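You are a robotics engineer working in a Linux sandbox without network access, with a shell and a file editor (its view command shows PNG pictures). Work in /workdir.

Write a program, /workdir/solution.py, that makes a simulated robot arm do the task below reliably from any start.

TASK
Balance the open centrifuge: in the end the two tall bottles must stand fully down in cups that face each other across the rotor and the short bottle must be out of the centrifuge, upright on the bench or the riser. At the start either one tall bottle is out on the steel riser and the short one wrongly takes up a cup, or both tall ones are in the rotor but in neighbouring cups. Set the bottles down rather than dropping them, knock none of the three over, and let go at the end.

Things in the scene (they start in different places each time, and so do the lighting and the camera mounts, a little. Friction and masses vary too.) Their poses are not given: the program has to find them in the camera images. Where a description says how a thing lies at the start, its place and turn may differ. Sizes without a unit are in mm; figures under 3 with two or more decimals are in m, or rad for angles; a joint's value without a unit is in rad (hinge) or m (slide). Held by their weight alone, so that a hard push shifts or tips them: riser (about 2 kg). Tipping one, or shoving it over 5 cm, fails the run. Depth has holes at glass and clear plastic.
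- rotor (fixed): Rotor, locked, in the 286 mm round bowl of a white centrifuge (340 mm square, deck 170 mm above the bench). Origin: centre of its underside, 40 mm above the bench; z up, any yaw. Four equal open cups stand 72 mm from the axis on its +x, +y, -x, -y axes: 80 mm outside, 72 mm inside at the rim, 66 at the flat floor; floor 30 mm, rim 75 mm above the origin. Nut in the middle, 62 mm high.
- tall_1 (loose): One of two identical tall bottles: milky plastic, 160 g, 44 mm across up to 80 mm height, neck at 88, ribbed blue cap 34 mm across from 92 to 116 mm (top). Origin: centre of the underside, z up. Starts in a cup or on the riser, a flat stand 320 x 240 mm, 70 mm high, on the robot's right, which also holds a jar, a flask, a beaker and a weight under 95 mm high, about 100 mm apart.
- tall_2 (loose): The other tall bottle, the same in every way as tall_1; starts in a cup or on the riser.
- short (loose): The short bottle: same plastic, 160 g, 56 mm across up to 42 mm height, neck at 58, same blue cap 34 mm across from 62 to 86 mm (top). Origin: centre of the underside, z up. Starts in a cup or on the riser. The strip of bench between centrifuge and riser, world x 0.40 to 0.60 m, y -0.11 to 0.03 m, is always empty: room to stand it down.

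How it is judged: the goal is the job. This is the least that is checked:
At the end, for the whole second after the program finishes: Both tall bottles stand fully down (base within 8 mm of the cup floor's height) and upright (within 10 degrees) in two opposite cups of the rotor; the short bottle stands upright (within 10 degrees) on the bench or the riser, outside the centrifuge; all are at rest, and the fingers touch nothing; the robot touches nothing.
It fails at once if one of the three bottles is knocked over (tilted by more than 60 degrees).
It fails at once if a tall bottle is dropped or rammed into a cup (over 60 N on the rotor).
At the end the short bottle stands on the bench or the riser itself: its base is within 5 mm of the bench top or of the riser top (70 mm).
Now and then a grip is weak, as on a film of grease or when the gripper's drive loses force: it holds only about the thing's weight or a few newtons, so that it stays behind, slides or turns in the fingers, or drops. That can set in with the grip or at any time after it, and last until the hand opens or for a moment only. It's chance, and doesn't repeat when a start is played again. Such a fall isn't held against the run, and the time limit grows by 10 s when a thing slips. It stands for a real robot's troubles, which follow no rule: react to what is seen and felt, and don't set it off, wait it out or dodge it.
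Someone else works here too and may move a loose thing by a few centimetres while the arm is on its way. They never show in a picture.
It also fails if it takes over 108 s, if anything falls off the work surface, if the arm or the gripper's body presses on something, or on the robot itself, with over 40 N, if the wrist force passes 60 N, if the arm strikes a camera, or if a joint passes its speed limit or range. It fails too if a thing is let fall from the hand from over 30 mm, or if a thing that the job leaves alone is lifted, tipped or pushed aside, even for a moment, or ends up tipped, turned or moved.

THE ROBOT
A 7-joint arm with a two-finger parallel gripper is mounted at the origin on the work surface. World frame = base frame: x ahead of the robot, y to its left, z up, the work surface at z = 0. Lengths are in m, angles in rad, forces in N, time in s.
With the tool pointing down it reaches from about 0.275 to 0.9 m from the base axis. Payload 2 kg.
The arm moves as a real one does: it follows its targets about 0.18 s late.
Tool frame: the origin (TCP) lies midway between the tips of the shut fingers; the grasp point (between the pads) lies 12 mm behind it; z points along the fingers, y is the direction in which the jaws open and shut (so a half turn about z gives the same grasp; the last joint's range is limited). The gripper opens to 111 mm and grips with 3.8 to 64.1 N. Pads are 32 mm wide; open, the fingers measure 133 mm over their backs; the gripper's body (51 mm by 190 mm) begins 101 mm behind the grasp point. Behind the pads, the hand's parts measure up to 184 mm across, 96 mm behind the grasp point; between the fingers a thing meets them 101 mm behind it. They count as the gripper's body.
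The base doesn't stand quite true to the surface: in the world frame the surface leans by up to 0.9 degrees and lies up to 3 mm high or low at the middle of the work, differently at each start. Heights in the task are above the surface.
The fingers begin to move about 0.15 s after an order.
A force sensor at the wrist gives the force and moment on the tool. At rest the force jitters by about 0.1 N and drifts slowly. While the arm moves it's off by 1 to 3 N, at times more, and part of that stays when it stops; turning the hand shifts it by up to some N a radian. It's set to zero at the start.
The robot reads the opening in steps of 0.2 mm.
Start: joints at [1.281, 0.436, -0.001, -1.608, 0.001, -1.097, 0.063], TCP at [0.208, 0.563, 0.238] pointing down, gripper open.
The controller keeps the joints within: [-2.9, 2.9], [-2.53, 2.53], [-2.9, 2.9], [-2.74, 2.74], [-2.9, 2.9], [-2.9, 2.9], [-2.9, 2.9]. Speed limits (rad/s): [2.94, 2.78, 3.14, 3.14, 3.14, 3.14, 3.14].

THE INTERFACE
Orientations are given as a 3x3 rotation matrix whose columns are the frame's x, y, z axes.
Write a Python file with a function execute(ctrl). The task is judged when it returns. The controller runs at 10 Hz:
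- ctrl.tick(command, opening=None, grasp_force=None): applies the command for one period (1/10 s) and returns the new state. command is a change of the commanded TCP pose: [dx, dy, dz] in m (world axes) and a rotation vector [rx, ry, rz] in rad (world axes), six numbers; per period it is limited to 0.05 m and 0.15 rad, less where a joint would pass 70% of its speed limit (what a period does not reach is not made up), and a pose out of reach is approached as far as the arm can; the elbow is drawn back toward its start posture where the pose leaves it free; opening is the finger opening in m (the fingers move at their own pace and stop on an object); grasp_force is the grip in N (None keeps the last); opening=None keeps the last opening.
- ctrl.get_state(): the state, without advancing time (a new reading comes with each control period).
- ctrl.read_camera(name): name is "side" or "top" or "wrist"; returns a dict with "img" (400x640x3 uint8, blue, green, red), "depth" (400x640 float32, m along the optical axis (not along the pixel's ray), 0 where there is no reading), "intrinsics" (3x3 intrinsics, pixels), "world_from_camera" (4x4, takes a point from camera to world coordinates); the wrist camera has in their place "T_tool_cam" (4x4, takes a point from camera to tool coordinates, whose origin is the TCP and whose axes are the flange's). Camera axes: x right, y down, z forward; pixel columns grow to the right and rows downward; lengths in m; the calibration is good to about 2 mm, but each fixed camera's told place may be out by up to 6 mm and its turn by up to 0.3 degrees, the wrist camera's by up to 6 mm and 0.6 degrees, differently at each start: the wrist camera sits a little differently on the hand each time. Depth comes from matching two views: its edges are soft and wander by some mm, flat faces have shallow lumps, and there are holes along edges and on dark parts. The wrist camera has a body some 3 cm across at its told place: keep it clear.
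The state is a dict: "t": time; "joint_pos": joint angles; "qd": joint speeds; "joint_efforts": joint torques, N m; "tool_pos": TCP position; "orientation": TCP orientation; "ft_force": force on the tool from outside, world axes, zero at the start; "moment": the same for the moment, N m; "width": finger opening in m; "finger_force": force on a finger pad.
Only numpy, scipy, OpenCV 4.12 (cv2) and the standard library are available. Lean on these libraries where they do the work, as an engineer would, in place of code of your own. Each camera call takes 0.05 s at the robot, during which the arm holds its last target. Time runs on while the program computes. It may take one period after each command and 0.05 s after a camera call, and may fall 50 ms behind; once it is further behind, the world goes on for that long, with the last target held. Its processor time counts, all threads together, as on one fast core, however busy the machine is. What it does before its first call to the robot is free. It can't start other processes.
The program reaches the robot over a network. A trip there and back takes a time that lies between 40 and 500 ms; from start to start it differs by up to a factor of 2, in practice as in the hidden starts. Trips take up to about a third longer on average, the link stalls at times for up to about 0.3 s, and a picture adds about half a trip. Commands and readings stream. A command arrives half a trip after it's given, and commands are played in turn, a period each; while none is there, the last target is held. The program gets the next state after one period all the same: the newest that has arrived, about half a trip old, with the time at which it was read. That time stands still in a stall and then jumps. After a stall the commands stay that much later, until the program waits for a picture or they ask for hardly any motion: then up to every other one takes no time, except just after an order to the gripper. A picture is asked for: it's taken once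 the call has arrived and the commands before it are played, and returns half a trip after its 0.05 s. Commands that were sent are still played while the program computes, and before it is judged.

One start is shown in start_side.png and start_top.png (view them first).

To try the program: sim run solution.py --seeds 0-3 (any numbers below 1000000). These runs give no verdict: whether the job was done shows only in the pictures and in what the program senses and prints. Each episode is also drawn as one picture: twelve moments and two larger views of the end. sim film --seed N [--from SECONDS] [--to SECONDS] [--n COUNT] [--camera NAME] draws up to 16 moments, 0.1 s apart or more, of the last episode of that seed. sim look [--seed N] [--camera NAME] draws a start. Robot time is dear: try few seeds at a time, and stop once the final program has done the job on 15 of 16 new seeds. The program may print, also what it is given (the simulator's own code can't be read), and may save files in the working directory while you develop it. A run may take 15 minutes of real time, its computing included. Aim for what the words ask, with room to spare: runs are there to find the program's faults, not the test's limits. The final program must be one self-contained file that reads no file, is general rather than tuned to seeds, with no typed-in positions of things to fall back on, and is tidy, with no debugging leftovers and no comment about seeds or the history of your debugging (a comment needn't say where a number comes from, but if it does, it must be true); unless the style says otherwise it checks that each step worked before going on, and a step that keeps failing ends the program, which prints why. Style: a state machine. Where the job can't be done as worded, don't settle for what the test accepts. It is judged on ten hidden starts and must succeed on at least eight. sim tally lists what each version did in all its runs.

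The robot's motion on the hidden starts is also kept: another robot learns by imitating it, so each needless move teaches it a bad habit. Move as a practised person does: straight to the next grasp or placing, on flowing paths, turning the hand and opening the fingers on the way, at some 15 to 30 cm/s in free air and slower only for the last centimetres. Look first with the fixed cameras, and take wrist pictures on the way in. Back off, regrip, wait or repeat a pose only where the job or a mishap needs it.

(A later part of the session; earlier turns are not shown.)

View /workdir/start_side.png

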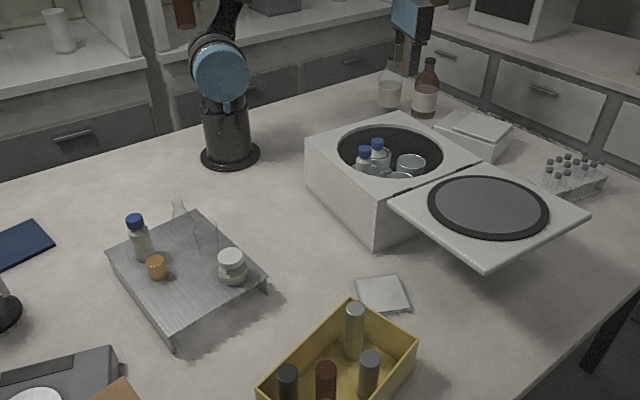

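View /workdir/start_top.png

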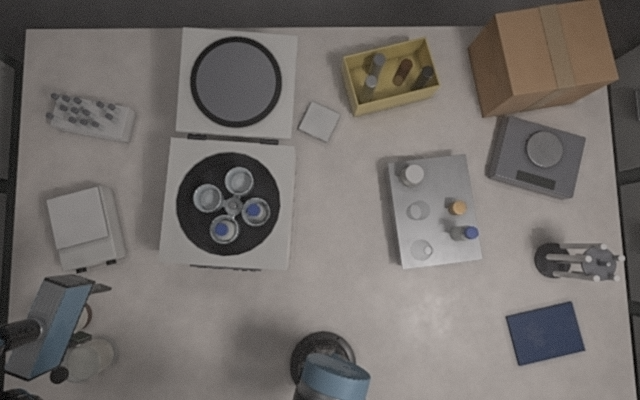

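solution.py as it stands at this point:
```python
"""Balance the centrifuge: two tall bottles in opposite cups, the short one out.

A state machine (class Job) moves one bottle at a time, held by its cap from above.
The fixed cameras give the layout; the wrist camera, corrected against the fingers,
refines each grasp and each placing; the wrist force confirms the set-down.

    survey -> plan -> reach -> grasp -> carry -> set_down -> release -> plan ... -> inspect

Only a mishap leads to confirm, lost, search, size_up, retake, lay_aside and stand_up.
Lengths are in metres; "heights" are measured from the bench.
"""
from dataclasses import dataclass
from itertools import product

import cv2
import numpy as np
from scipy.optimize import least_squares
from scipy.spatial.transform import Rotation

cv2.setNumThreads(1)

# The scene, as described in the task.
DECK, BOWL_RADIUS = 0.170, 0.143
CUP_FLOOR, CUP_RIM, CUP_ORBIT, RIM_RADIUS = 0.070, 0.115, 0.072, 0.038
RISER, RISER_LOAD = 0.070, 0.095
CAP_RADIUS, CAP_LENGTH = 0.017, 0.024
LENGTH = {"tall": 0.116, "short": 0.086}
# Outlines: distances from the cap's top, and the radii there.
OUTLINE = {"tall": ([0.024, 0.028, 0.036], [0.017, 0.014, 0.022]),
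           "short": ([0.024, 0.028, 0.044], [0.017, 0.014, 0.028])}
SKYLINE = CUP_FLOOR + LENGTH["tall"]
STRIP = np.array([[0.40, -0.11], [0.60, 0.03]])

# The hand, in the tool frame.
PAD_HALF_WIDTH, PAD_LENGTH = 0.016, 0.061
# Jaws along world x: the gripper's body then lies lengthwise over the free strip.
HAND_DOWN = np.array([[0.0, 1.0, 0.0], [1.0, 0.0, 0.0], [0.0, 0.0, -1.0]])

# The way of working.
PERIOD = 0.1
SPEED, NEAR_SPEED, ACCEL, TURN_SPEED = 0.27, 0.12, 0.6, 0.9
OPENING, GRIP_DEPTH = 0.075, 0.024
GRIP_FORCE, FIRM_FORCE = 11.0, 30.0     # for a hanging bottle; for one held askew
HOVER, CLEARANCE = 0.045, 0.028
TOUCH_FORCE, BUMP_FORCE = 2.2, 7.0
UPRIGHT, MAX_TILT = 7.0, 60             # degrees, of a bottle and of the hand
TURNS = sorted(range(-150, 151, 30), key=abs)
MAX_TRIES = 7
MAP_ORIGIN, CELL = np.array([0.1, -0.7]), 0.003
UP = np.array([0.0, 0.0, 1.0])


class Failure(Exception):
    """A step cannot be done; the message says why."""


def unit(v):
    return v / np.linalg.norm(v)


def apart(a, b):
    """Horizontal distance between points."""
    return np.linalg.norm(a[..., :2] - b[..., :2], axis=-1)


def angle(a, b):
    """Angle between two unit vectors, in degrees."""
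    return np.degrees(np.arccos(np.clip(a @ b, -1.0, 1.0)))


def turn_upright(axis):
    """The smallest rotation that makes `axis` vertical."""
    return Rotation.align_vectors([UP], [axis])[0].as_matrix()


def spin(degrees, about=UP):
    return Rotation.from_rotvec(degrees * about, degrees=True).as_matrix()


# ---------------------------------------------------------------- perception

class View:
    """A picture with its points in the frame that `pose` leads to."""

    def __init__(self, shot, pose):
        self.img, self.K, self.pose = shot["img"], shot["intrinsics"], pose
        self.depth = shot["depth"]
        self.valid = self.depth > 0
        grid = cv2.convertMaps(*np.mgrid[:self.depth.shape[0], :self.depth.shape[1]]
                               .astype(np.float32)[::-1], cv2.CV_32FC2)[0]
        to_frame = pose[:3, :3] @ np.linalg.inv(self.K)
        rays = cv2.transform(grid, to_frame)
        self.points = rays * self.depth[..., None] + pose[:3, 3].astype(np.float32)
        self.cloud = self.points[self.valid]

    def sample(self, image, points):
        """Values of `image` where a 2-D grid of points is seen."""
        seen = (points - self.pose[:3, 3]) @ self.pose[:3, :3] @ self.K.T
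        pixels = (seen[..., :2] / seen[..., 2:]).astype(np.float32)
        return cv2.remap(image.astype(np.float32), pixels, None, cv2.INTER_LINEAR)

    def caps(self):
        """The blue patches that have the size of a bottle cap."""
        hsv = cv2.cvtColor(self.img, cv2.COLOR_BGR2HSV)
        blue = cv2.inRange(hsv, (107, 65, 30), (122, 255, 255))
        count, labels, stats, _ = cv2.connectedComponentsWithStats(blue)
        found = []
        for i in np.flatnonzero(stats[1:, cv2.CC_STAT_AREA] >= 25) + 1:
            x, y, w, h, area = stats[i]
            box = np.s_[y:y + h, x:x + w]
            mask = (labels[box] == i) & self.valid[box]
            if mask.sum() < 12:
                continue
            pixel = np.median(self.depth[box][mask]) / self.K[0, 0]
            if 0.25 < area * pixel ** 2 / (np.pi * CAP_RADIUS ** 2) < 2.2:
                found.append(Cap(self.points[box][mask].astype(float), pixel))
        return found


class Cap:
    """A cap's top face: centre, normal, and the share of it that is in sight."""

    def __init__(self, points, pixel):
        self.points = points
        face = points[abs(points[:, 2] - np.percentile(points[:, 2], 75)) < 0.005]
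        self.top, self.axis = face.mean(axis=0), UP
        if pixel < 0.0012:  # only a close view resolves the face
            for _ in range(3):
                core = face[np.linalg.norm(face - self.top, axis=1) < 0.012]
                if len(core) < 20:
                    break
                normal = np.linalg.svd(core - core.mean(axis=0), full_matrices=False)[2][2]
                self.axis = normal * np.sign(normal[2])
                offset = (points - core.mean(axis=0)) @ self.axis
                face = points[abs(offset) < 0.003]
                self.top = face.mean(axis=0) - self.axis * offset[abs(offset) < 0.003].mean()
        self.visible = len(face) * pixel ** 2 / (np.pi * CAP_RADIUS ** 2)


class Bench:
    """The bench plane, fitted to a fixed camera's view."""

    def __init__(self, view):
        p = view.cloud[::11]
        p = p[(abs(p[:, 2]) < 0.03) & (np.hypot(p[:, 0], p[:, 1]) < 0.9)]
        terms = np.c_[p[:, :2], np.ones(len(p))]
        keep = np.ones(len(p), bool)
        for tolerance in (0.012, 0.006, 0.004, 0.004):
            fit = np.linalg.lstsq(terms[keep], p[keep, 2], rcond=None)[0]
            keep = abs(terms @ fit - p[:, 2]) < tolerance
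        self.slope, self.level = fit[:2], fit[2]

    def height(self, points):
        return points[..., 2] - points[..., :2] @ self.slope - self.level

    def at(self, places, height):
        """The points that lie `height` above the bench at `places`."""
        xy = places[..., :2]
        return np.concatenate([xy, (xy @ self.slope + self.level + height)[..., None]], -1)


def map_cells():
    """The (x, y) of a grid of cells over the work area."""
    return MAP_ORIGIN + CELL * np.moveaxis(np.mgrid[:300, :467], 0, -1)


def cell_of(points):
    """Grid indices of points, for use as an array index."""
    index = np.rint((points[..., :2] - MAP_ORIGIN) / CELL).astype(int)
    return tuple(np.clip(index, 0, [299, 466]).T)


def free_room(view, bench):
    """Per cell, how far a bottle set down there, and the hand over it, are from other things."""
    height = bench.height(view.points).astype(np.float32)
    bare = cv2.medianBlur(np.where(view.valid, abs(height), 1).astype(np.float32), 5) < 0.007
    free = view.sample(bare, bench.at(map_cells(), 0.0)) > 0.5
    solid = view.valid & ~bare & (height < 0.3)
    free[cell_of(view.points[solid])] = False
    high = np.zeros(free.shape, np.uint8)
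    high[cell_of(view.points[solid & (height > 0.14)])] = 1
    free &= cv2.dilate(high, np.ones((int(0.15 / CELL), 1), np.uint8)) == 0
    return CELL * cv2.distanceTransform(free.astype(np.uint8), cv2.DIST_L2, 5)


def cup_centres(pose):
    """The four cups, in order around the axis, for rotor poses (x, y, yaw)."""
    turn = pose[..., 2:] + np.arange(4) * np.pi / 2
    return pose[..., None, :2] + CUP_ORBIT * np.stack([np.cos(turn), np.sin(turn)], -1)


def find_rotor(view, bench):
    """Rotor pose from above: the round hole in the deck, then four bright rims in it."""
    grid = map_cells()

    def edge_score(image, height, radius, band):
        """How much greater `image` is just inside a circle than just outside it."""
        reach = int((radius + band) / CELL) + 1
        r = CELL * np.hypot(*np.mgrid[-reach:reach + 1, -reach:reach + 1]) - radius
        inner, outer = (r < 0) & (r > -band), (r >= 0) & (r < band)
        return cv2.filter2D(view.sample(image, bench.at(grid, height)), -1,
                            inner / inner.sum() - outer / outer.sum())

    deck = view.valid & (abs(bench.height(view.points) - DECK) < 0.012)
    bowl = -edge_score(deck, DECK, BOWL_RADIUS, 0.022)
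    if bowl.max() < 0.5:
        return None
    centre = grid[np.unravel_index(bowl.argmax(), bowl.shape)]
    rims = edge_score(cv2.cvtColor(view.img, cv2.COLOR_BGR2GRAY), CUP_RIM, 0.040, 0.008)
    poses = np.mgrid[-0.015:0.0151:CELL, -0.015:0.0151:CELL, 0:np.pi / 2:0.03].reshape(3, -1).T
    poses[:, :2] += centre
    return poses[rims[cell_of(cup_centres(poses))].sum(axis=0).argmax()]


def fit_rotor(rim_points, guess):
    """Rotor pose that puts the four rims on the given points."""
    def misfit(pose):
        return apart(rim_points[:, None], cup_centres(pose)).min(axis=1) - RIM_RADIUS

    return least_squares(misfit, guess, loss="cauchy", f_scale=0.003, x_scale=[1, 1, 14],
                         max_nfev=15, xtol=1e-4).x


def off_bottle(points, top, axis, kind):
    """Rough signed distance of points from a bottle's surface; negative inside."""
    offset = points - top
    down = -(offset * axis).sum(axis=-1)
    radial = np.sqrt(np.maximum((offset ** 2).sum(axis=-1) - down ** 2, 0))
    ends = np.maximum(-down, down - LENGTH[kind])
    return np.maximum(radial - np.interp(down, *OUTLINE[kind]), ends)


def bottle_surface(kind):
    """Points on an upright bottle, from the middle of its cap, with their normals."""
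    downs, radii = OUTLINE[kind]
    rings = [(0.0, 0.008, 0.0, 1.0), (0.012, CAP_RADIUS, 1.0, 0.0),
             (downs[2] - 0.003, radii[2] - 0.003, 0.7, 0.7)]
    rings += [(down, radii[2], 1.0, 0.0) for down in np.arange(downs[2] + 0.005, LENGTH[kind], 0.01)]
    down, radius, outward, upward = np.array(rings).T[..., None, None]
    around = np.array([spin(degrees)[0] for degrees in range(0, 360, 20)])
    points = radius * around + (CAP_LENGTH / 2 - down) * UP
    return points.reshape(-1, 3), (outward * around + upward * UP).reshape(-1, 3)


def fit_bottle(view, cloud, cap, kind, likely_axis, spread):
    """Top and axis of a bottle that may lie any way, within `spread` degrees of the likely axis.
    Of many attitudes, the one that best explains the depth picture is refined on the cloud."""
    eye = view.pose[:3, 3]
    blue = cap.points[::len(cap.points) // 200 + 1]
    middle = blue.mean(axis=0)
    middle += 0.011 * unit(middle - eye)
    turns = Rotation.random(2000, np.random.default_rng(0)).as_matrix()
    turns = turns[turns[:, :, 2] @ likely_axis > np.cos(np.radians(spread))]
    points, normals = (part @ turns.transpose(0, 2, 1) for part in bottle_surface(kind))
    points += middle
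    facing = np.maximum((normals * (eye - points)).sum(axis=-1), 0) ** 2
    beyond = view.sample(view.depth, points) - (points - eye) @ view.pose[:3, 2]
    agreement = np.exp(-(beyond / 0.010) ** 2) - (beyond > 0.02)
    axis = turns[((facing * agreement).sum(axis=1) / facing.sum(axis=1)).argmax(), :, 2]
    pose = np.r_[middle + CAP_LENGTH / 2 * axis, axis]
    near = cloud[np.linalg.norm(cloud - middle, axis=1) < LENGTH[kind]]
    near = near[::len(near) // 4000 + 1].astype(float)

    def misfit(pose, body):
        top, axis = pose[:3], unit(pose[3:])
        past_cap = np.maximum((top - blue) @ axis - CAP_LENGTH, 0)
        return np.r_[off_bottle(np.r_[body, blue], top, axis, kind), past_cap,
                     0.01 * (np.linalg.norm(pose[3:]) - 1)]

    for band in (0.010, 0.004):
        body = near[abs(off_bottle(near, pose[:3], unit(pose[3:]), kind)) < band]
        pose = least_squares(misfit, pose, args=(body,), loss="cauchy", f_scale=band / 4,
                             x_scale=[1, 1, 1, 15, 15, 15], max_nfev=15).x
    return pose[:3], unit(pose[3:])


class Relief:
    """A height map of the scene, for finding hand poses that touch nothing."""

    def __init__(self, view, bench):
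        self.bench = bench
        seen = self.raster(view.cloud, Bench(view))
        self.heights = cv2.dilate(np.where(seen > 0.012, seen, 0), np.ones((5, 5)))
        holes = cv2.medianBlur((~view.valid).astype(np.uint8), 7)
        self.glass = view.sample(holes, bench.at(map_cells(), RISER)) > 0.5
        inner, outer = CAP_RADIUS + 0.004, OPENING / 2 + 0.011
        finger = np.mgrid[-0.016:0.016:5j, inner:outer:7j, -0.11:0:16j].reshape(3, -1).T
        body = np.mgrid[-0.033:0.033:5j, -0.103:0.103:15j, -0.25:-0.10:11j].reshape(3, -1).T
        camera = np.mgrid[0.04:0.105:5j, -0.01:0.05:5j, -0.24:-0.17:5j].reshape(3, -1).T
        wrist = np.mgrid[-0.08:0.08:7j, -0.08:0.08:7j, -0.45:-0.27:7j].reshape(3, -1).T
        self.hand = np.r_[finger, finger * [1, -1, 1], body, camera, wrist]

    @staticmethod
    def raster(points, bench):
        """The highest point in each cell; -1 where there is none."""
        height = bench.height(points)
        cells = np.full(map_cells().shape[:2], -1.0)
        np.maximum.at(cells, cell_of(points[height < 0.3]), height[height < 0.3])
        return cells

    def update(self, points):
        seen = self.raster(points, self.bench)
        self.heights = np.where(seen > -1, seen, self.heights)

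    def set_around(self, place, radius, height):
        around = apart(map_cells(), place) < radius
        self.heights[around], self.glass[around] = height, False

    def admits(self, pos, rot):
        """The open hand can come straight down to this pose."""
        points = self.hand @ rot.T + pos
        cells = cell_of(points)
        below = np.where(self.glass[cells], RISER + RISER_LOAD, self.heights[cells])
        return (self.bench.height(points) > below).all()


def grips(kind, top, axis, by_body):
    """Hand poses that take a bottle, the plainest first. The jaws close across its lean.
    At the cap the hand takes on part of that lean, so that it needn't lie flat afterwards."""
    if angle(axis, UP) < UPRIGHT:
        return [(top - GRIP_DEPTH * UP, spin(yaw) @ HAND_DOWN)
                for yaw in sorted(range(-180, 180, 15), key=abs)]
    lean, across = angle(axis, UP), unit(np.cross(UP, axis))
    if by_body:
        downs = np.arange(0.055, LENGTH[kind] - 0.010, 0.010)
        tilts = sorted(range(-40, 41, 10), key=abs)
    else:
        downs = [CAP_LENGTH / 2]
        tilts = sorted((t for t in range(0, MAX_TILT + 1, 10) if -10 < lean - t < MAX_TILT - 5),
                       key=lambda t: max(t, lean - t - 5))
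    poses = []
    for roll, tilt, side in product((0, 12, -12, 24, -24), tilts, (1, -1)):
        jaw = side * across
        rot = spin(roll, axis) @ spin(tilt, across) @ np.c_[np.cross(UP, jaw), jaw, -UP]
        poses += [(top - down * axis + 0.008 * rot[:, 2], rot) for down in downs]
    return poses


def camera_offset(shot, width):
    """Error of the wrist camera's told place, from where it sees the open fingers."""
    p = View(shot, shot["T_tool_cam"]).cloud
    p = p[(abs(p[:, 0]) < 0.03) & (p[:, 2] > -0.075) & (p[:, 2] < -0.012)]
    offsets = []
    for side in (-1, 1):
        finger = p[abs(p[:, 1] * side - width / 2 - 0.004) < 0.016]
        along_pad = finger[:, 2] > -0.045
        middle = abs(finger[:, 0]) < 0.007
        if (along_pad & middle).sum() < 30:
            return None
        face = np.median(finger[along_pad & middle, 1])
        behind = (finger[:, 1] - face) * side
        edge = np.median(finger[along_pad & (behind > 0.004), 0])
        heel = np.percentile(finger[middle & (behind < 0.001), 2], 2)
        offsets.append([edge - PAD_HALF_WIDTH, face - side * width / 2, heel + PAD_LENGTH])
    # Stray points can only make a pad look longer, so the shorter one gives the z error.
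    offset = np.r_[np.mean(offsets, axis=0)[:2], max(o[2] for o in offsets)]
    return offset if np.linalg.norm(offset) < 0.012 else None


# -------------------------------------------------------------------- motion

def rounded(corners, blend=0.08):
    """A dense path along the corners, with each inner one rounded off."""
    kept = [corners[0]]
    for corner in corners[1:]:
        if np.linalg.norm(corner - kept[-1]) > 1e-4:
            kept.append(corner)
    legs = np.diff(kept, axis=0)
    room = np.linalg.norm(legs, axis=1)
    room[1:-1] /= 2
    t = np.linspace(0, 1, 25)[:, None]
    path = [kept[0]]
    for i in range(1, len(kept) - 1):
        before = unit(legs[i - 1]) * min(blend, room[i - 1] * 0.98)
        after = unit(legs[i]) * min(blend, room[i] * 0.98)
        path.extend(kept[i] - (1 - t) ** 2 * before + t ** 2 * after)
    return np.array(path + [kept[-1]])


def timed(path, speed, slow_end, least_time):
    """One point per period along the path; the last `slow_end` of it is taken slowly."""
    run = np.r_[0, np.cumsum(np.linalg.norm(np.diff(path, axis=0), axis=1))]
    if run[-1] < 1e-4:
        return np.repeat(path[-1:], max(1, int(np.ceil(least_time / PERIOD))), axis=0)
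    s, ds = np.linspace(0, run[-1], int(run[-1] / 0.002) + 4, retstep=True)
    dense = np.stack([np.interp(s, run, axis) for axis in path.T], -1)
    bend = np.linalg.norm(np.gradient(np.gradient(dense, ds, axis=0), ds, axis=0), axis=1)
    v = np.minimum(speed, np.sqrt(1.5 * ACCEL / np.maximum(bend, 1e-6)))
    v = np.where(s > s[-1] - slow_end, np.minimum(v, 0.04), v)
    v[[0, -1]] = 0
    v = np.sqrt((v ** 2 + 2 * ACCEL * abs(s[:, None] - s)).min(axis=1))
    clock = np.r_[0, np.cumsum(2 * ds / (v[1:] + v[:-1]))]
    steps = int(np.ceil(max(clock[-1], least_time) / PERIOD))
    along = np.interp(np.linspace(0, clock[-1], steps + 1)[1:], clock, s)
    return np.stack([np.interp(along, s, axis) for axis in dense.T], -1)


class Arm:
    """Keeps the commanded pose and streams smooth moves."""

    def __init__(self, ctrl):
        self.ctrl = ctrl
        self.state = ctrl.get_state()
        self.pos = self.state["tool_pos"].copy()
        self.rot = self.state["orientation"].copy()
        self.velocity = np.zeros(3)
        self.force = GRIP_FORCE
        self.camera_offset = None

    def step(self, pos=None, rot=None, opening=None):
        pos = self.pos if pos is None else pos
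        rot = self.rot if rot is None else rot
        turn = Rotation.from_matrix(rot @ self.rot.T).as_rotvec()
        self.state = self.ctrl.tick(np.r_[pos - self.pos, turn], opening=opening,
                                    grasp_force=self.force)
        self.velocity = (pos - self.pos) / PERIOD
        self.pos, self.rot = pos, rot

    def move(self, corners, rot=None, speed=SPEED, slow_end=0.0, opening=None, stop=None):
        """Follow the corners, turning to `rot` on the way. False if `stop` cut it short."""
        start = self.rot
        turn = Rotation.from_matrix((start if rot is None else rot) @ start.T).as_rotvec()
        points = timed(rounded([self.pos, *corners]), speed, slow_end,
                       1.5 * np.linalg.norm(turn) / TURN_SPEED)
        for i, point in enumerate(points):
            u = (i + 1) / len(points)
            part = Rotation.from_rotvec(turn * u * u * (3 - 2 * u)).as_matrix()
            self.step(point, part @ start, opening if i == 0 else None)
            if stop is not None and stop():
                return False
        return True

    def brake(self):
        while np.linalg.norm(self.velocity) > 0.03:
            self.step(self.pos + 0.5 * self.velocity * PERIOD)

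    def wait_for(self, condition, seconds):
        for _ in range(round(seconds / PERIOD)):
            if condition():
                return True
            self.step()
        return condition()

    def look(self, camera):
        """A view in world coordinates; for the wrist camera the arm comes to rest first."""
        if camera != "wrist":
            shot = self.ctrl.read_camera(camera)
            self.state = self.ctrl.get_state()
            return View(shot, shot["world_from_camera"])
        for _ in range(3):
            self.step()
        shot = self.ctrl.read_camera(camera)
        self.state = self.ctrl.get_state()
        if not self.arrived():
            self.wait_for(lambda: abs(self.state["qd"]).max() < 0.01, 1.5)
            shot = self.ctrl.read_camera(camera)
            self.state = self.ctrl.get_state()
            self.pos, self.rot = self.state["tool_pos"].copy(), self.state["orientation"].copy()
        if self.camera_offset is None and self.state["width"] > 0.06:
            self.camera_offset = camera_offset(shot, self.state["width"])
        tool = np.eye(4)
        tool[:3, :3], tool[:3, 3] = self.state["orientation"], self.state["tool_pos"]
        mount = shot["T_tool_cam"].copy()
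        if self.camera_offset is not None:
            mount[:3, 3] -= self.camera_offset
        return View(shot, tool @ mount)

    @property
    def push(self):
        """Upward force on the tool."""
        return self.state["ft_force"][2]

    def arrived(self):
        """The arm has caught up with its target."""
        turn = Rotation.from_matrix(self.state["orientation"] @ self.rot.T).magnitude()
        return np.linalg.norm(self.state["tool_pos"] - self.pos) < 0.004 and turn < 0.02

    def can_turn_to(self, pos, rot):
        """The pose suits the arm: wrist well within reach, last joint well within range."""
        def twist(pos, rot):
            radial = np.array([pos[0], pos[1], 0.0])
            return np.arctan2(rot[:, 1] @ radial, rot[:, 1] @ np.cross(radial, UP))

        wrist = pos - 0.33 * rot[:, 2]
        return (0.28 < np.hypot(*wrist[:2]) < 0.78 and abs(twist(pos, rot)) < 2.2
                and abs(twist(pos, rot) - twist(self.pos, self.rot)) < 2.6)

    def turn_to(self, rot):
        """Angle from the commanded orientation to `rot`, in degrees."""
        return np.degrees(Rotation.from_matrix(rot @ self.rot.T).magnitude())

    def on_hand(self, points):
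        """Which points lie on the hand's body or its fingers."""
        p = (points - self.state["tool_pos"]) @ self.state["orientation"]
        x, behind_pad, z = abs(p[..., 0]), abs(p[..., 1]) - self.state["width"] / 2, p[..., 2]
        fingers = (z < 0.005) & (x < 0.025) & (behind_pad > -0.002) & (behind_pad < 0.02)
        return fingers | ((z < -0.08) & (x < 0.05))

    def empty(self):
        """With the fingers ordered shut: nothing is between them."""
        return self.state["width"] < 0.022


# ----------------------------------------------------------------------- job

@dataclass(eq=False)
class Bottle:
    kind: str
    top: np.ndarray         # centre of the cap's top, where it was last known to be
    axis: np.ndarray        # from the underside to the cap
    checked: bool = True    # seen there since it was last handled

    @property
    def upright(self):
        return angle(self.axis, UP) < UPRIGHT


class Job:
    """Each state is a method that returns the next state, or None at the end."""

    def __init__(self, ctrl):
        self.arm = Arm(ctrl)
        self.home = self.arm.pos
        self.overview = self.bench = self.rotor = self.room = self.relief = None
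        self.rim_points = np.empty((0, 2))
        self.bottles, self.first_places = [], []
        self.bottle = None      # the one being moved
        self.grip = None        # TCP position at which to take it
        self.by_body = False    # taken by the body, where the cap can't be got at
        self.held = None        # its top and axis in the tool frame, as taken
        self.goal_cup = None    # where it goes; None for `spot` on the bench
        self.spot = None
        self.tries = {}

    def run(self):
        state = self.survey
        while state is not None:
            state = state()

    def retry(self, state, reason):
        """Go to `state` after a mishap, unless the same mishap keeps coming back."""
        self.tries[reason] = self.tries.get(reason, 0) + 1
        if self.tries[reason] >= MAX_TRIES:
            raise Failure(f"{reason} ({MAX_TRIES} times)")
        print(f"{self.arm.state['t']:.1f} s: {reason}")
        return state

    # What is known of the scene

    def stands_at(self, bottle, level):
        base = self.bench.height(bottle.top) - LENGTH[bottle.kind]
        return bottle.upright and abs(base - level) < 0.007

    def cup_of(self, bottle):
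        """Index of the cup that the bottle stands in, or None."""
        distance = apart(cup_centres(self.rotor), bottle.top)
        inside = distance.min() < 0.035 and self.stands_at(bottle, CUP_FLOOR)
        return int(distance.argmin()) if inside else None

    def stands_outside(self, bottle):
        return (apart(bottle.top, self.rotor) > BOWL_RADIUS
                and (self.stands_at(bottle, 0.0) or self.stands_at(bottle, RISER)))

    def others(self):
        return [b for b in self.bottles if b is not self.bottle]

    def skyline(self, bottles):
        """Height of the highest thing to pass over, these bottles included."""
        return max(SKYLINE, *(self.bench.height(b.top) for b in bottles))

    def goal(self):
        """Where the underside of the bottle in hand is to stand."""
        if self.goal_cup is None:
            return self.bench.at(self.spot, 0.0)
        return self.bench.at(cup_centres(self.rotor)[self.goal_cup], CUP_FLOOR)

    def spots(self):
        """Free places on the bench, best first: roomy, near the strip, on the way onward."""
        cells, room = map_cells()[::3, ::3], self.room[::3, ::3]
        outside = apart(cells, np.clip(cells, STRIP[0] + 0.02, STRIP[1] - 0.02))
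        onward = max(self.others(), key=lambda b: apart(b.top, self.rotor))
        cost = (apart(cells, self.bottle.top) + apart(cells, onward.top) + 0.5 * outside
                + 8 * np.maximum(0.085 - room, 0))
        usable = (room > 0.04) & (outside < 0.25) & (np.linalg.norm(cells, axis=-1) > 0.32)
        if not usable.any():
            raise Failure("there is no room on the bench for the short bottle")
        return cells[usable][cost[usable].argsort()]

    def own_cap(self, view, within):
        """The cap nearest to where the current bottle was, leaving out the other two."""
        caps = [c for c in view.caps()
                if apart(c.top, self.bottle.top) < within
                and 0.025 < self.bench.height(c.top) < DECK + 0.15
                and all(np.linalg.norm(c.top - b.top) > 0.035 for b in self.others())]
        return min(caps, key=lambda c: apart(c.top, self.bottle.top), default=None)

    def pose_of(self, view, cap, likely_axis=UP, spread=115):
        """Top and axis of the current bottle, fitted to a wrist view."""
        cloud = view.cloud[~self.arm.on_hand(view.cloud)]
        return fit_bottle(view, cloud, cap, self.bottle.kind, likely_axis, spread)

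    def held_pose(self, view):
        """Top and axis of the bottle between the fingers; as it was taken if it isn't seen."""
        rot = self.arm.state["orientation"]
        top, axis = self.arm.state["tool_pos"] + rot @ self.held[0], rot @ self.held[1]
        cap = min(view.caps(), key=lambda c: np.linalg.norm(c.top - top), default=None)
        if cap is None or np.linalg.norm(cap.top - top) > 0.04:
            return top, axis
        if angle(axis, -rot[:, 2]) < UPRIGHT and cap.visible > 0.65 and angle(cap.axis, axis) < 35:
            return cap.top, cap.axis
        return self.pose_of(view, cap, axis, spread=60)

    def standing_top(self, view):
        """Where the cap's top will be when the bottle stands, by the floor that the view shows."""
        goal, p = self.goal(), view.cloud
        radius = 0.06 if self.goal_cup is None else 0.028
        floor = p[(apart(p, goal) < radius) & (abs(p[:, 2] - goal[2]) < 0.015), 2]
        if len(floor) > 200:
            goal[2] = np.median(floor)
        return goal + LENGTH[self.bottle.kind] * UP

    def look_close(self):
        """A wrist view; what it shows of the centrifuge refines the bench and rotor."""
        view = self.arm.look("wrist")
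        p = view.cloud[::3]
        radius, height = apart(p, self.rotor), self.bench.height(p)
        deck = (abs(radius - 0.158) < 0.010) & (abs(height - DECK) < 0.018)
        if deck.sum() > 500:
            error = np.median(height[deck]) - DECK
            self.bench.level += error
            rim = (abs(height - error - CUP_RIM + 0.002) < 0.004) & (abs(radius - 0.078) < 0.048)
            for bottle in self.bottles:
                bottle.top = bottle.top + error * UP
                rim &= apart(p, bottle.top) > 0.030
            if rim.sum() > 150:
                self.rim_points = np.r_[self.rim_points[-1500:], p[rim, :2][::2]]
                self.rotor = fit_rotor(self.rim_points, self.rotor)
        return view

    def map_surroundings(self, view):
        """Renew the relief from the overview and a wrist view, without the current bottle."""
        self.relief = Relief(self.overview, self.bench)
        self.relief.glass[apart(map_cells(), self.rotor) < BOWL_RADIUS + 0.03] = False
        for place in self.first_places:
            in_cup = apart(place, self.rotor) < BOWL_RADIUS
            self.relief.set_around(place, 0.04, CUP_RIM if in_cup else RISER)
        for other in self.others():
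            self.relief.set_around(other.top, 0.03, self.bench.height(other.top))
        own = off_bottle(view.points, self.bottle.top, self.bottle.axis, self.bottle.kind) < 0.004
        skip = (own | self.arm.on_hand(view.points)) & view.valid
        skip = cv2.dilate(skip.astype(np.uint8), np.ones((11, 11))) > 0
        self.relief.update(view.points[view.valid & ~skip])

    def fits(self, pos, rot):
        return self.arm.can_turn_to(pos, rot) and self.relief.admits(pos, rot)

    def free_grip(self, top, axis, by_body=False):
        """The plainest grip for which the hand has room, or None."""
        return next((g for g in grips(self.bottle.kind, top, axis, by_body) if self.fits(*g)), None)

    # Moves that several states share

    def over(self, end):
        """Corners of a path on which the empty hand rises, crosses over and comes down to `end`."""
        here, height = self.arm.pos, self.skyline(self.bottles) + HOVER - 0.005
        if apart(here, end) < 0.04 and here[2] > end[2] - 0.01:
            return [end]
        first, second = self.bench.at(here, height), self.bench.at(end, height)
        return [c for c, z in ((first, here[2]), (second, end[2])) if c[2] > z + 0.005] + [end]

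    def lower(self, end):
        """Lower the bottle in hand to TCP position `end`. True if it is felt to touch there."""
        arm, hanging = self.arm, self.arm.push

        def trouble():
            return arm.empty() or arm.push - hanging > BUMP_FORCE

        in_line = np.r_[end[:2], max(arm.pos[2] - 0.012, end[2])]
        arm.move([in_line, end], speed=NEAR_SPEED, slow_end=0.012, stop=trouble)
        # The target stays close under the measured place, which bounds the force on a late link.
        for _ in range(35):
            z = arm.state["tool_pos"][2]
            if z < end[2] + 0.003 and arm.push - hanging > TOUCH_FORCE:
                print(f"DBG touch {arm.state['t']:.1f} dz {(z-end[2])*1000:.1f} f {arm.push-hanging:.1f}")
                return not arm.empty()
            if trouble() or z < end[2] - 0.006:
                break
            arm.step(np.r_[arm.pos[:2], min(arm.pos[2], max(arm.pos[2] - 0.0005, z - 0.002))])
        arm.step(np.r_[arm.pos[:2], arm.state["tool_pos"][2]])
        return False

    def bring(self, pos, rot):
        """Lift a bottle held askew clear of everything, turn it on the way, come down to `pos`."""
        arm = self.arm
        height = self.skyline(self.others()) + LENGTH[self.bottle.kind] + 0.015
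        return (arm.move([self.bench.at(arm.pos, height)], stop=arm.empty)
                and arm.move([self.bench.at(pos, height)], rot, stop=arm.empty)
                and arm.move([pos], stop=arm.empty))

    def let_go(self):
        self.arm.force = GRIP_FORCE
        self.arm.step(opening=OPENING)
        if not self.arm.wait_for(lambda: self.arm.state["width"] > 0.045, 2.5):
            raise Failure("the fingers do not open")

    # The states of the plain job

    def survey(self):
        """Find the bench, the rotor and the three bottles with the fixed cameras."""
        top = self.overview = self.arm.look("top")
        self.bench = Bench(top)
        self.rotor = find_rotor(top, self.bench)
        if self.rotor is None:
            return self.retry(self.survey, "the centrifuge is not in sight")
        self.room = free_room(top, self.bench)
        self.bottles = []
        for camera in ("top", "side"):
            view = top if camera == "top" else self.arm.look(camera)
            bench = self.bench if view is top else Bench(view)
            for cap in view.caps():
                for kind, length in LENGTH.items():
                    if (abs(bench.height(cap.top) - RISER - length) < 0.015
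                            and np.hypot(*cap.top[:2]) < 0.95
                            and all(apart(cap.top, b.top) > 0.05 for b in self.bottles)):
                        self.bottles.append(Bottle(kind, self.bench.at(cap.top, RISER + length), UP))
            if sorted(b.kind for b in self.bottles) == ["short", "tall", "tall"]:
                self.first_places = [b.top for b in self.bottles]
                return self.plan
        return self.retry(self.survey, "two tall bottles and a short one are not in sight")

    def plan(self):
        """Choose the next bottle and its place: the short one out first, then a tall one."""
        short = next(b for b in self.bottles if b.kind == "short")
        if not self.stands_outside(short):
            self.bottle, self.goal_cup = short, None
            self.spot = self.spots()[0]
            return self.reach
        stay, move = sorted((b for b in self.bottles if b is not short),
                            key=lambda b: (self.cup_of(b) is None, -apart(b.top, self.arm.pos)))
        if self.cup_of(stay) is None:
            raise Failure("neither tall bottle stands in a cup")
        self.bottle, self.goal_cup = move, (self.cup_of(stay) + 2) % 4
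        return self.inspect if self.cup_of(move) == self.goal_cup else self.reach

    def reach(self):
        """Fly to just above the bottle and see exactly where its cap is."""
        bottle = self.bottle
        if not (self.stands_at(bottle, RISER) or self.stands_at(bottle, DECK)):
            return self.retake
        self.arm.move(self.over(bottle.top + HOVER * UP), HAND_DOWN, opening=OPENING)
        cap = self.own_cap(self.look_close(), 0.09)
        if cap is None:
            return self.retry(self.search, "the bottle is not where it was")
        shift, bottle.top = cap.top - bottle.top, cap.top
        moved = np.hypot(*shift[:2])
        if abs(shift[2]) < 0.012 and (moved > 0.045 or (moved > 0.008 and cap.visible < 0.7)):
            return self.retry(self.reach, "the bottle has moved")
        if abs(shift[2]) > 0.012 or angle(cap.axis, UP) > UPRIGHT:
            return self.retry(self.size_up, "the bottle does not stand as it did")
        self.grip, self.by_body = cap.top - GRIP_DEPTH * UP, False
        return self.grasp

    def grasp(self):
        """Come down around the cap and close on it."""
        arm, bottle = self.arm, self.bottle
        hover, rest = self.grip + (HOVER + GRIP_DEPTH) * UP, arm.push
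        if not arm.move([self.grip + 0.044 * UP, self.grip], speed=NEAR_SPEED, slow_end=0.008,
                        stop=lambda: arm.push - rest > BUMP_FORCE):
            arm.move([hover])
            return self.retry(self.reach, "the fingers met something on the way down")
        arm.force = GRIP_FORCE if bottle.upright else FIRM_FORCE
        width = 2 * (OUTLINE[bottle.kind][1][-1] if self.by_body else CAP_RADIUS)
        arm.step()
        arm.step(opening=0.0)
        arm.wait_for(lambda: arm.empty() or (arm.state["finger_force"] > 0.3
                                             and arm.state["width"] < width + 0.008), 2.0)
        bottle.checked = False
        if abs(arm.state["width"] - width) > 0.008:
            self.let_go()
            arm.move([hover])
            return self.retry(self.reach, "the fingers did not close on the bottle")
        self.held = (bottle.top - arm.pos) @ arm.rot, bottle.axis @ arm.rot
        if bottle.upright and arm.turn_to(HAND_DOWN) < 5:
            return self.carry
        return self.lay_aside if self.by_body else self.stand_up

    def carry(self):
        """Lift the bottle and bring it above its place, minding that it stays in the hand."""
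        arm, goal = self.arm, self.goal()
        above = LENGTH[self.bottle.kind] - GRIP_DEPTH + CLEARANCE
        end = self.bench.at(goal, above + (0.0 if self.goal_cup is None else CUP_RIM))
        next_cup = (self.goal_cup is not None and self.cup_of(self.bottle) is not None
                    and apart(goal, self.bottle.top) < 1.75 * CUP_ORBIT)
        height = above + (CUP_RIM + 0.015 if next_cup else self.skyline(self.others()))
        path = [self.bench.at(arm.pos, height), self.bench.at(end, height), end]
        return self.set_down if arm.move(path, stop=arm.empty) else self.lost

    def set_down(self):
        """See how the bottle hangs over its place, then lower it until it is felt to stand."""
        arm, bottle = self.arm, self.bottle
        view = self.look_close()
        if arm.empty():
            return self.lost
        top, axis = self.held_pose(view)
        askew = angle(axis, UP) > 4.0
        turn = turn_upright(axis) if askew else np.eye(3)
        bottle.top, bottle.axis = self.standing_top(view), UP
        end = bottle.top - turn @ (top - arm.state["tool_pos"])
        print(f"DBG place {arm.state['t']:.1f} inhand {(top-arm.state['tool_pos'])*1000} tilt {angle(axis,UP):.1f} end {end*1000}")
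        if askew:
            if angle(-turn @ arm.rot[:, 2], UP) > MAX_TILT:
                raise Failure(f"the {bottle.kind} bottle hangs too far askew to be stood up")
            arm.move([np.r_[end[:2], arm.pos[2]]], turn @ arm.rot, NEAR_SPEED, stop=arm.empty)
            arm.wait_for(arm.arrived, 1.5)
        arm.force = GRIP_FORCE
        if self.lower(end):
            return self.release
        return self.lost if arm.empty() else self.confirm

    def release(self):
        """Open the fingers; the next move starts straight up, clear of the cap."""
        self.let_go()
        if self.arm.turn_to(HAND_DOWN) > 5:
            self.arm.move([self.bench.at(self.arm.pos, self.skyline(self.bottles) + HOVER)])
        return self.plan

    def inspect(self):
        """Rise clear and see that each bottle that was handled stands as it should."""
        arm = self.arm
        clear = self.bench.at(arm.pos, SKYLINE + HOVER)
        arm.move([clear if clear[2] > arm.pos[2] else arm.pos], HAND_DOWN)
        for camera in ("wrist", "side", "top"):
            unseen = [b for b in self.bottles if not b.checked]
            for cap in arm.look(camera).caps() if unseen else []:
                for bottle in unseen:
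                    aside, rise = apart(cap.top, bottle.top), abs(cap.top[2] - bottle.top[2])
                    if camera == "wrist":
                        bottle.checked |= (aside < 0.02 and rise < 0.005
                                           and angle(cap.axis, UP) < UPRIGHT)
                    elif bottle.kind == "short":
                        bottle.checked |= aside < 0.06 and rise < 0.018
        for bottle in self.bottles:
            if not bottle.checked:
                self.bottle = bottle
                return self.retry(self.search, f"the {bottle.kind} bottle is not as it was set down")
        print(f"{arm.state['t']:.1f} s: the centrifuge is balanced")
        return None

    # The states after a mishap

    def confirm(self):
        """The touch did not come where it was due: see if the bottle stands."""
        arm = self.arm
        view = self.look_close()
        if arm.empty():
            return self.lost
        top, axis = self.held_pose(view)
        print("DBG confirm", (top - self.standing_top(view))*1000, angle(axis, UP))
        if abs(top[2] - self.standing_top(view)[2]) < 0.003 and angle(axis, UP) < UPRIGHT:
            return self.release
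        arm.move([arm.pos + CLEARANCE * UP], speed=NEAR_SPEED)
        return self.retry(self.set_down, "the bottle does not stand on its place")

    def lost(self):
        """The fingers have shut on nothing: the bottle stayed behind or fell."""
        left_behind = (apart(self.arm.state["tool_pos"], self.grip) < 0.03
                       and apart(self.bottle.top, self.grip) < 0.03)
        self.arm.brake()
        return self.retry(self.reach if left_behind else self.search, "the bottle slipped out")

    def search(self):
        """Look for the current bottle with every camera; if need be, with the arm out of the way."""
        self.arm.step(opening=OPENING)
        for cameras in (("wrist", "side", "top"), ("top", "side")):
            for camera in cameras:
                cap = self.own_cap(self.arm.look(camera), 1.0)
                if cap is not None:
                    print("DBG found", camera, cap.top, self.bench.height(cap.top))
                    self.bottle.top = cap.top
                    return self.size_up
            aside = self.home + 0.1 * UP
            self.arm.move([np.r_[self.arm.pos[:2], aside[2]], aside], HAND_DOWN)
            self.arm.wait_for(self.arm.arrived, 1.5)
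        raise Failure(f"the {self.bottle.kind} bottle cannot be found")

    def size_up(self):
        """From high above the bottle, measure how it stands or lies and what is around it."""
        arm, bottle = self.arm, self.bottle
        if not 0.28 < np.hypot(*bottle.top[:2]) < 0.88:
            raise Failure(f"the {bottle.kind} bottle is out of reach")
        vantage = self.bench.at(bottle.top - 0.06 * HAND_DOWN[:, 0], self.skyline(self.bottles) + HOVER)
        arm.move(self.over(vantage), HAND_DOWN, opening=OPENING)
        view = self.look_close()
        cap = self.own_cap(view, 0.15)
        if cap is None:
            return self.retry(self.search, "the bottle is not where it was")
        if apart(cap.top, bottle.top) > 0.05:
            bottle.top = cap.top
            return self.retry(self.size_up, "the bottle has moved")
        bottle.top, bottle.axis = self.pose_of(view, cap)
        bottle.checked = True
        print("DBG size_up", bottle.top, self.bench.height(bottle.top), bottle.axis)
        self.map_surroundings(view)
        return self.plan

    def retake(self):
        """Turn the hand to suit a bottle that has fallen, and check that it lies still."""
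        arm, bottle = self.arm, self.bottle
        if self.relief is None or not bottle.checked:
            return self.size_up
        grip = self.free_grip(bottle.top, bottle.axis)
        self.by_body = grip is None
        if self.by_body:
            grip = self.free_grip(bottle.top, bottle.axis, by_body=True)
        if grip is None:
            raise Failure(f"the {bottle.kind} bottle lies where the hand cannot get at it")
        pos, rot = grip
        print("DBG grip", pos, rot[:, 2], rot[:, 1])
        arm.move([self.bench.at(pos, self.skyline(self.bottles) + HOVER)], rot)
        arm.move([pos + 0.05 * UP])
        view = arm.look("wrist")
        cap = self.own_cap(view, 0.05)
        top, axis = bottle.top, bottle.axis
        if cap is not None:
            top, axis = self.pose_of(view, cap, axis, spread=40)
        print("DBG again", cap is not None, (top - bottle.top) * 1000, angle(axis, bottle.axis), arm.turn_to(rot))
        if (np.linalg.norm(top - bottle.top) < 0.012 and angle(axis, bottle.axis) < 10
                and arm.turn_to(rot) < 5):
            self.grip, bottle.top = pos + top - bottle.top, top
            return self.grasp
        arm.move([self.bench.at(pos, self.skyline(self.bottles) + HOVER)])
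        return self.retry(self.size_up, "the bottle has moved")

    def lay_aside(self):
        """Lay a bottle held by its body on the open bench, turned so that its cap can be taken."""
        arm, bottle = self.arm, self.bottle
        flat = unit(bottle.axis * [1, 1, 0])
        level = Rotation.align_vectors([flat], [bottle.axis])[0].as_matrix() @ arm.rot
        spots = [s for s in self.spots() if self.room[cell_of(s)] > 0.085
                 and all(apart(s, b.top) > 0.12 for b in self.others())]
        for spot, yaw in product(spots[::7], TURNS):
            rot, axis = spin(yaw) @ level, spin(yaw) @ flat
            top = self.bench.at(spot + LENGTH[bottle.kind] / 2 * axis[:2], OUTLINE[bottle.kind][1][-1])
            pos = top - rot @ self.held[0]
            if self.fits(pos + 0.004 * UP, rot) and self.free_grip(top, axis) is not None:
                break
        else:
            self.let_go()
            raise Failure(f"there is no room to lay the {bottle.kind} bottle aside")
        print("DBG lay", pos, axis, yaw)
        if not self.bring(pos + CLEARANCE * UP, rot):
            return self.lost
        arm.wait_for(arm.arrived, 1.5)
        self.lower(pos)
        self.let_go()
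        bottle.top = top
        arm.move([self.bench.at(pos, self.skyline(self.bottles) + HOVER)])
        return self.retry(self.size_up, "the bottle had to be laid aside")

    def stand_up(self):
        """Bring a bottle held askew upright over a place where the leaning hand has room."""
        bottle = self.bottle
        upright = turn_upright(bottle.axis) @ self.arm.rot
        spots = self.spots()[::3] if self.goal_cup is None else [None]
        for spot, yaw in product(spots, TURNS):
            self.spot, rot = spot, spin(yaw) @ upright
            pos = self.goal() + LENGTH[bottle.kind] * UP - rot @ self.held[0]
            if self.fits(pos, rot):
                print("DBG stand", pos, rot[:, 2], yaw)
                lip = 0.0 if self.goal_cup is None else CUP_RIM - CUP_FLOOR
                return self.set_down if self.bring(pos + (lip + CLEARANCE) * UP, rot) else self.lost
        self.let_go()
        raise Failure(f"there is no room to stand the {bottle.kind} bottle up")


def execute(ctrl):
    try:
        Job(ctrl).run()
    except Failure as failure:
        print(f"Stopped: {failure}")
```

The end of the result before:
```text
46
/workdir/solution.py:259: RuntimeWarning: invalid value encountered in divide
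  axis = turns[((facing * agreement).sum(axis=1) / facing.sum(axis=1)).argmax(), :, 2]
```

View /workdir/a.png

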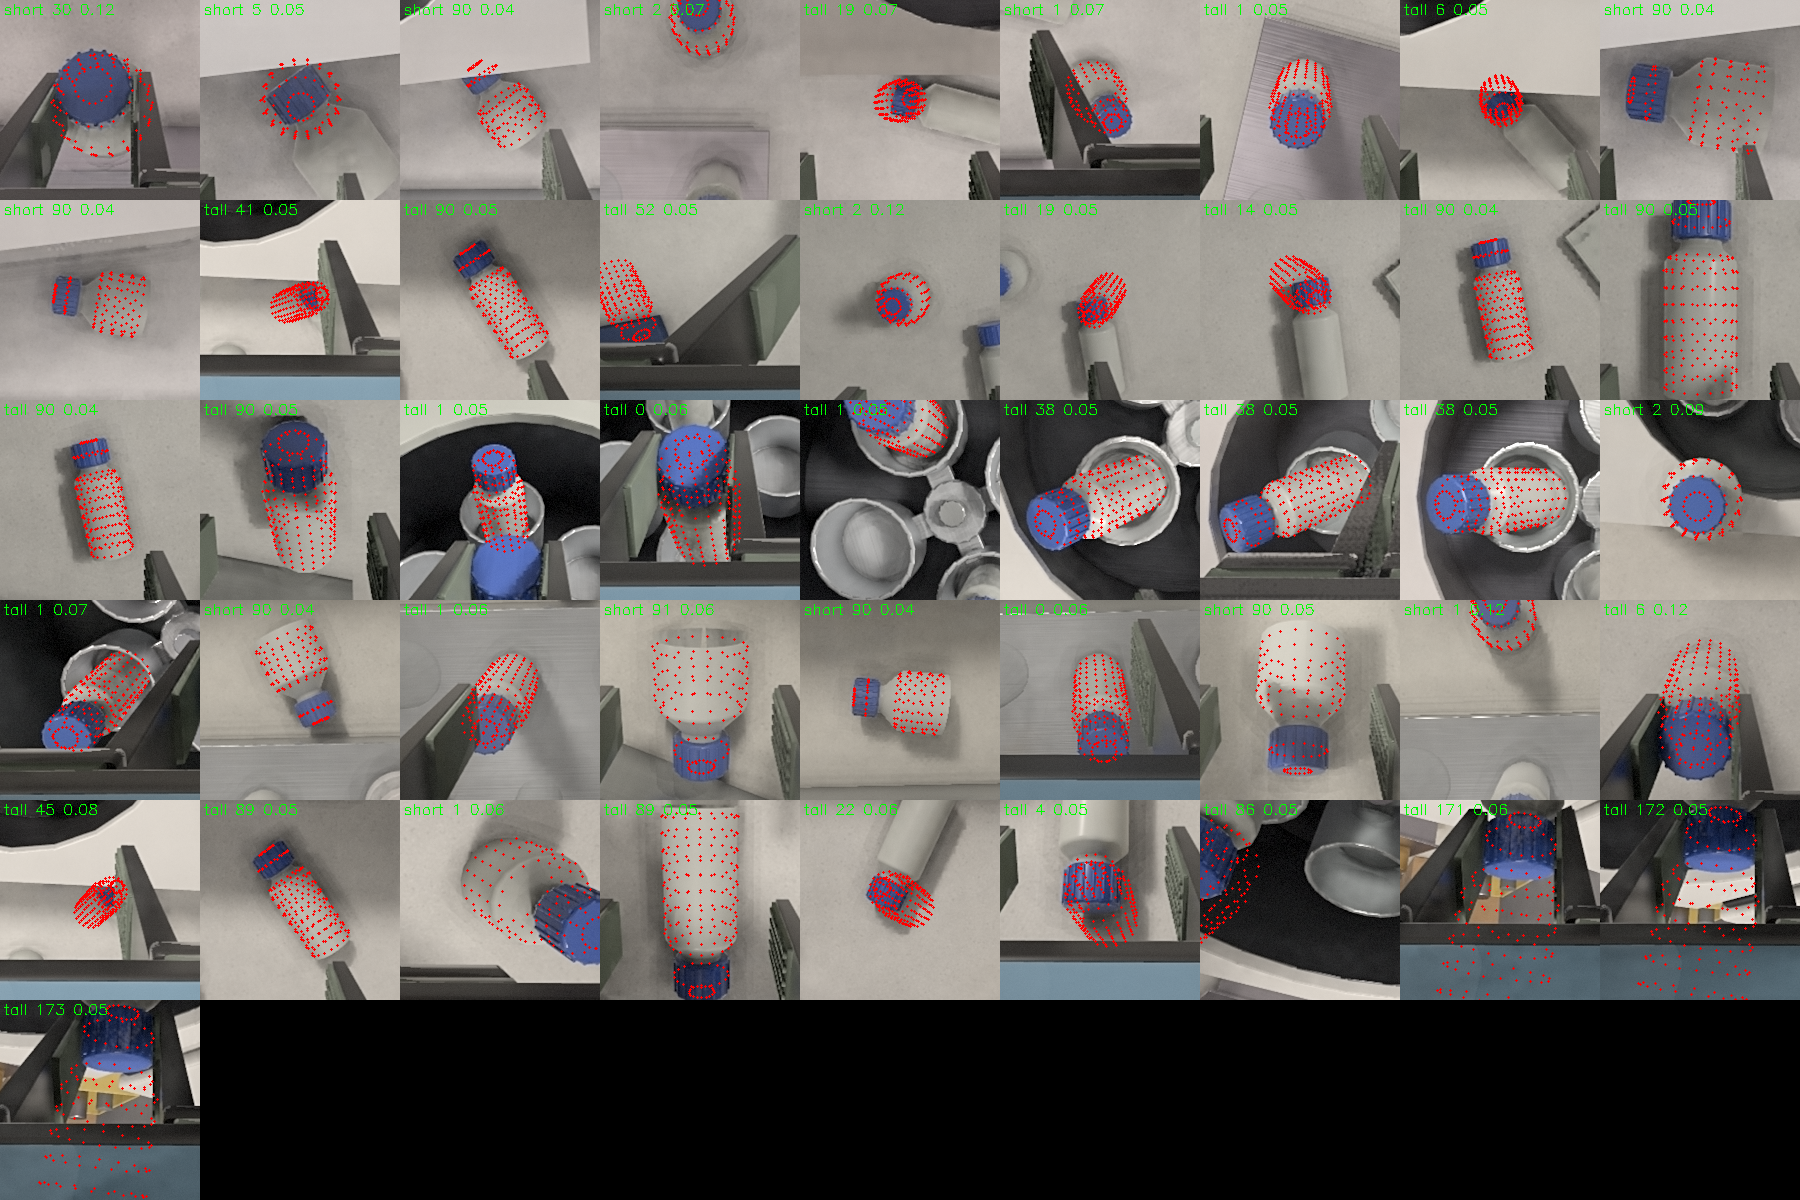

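```bash
cd /workdir; python3 - <<'E'
s=open('solution.py').read()
def rep(a,b):
    global s
    assert s.count(a)==1,a
    s=s.replace(a,b)
rep("def fit_bottle(view, cloud, cap,","def fit_bottle(view, cloud, bench, cap,")
rep("fit_bottle(view, cloud, cap, self","fit_bottle(view, cloud, self.bench, cap, self")
rep("""    axis = turns[((facing * agreement).sum(axis=1) / facing.sum(axis=1)).argmax(), :, 2]
""","""    score = (facing * agreement).sum(axis=1) / np.sqrt(facing.sum(axis=1) + 1e-9)
    score[bench.height(points).min(axis=1) < -0.02] = -np.inf
    axis = turns[score.argmax(), :, 2]
""")
rep("""[(0.0, 0.008, 0.0, 1.0), (0.012, CAP_RADIUS, 1.0, 0.0),
             (downs""","""[(0.0, 0.006, 0.0, 1.0), (0.0, 0.012, 0.0, 1.0), (0.006, CAP_RADIUS, 1.0, 0.0),
             (0.018, CAP_RADIUS, 1.0, 0.0), (downs""")
open('solution.py','w').write(s)
E
sed -i 's/j=Job(C())/j=Job(C());j.bench=b/' t6.py; python3 t6.py
```

View /workdir/a.png

```text
45
```

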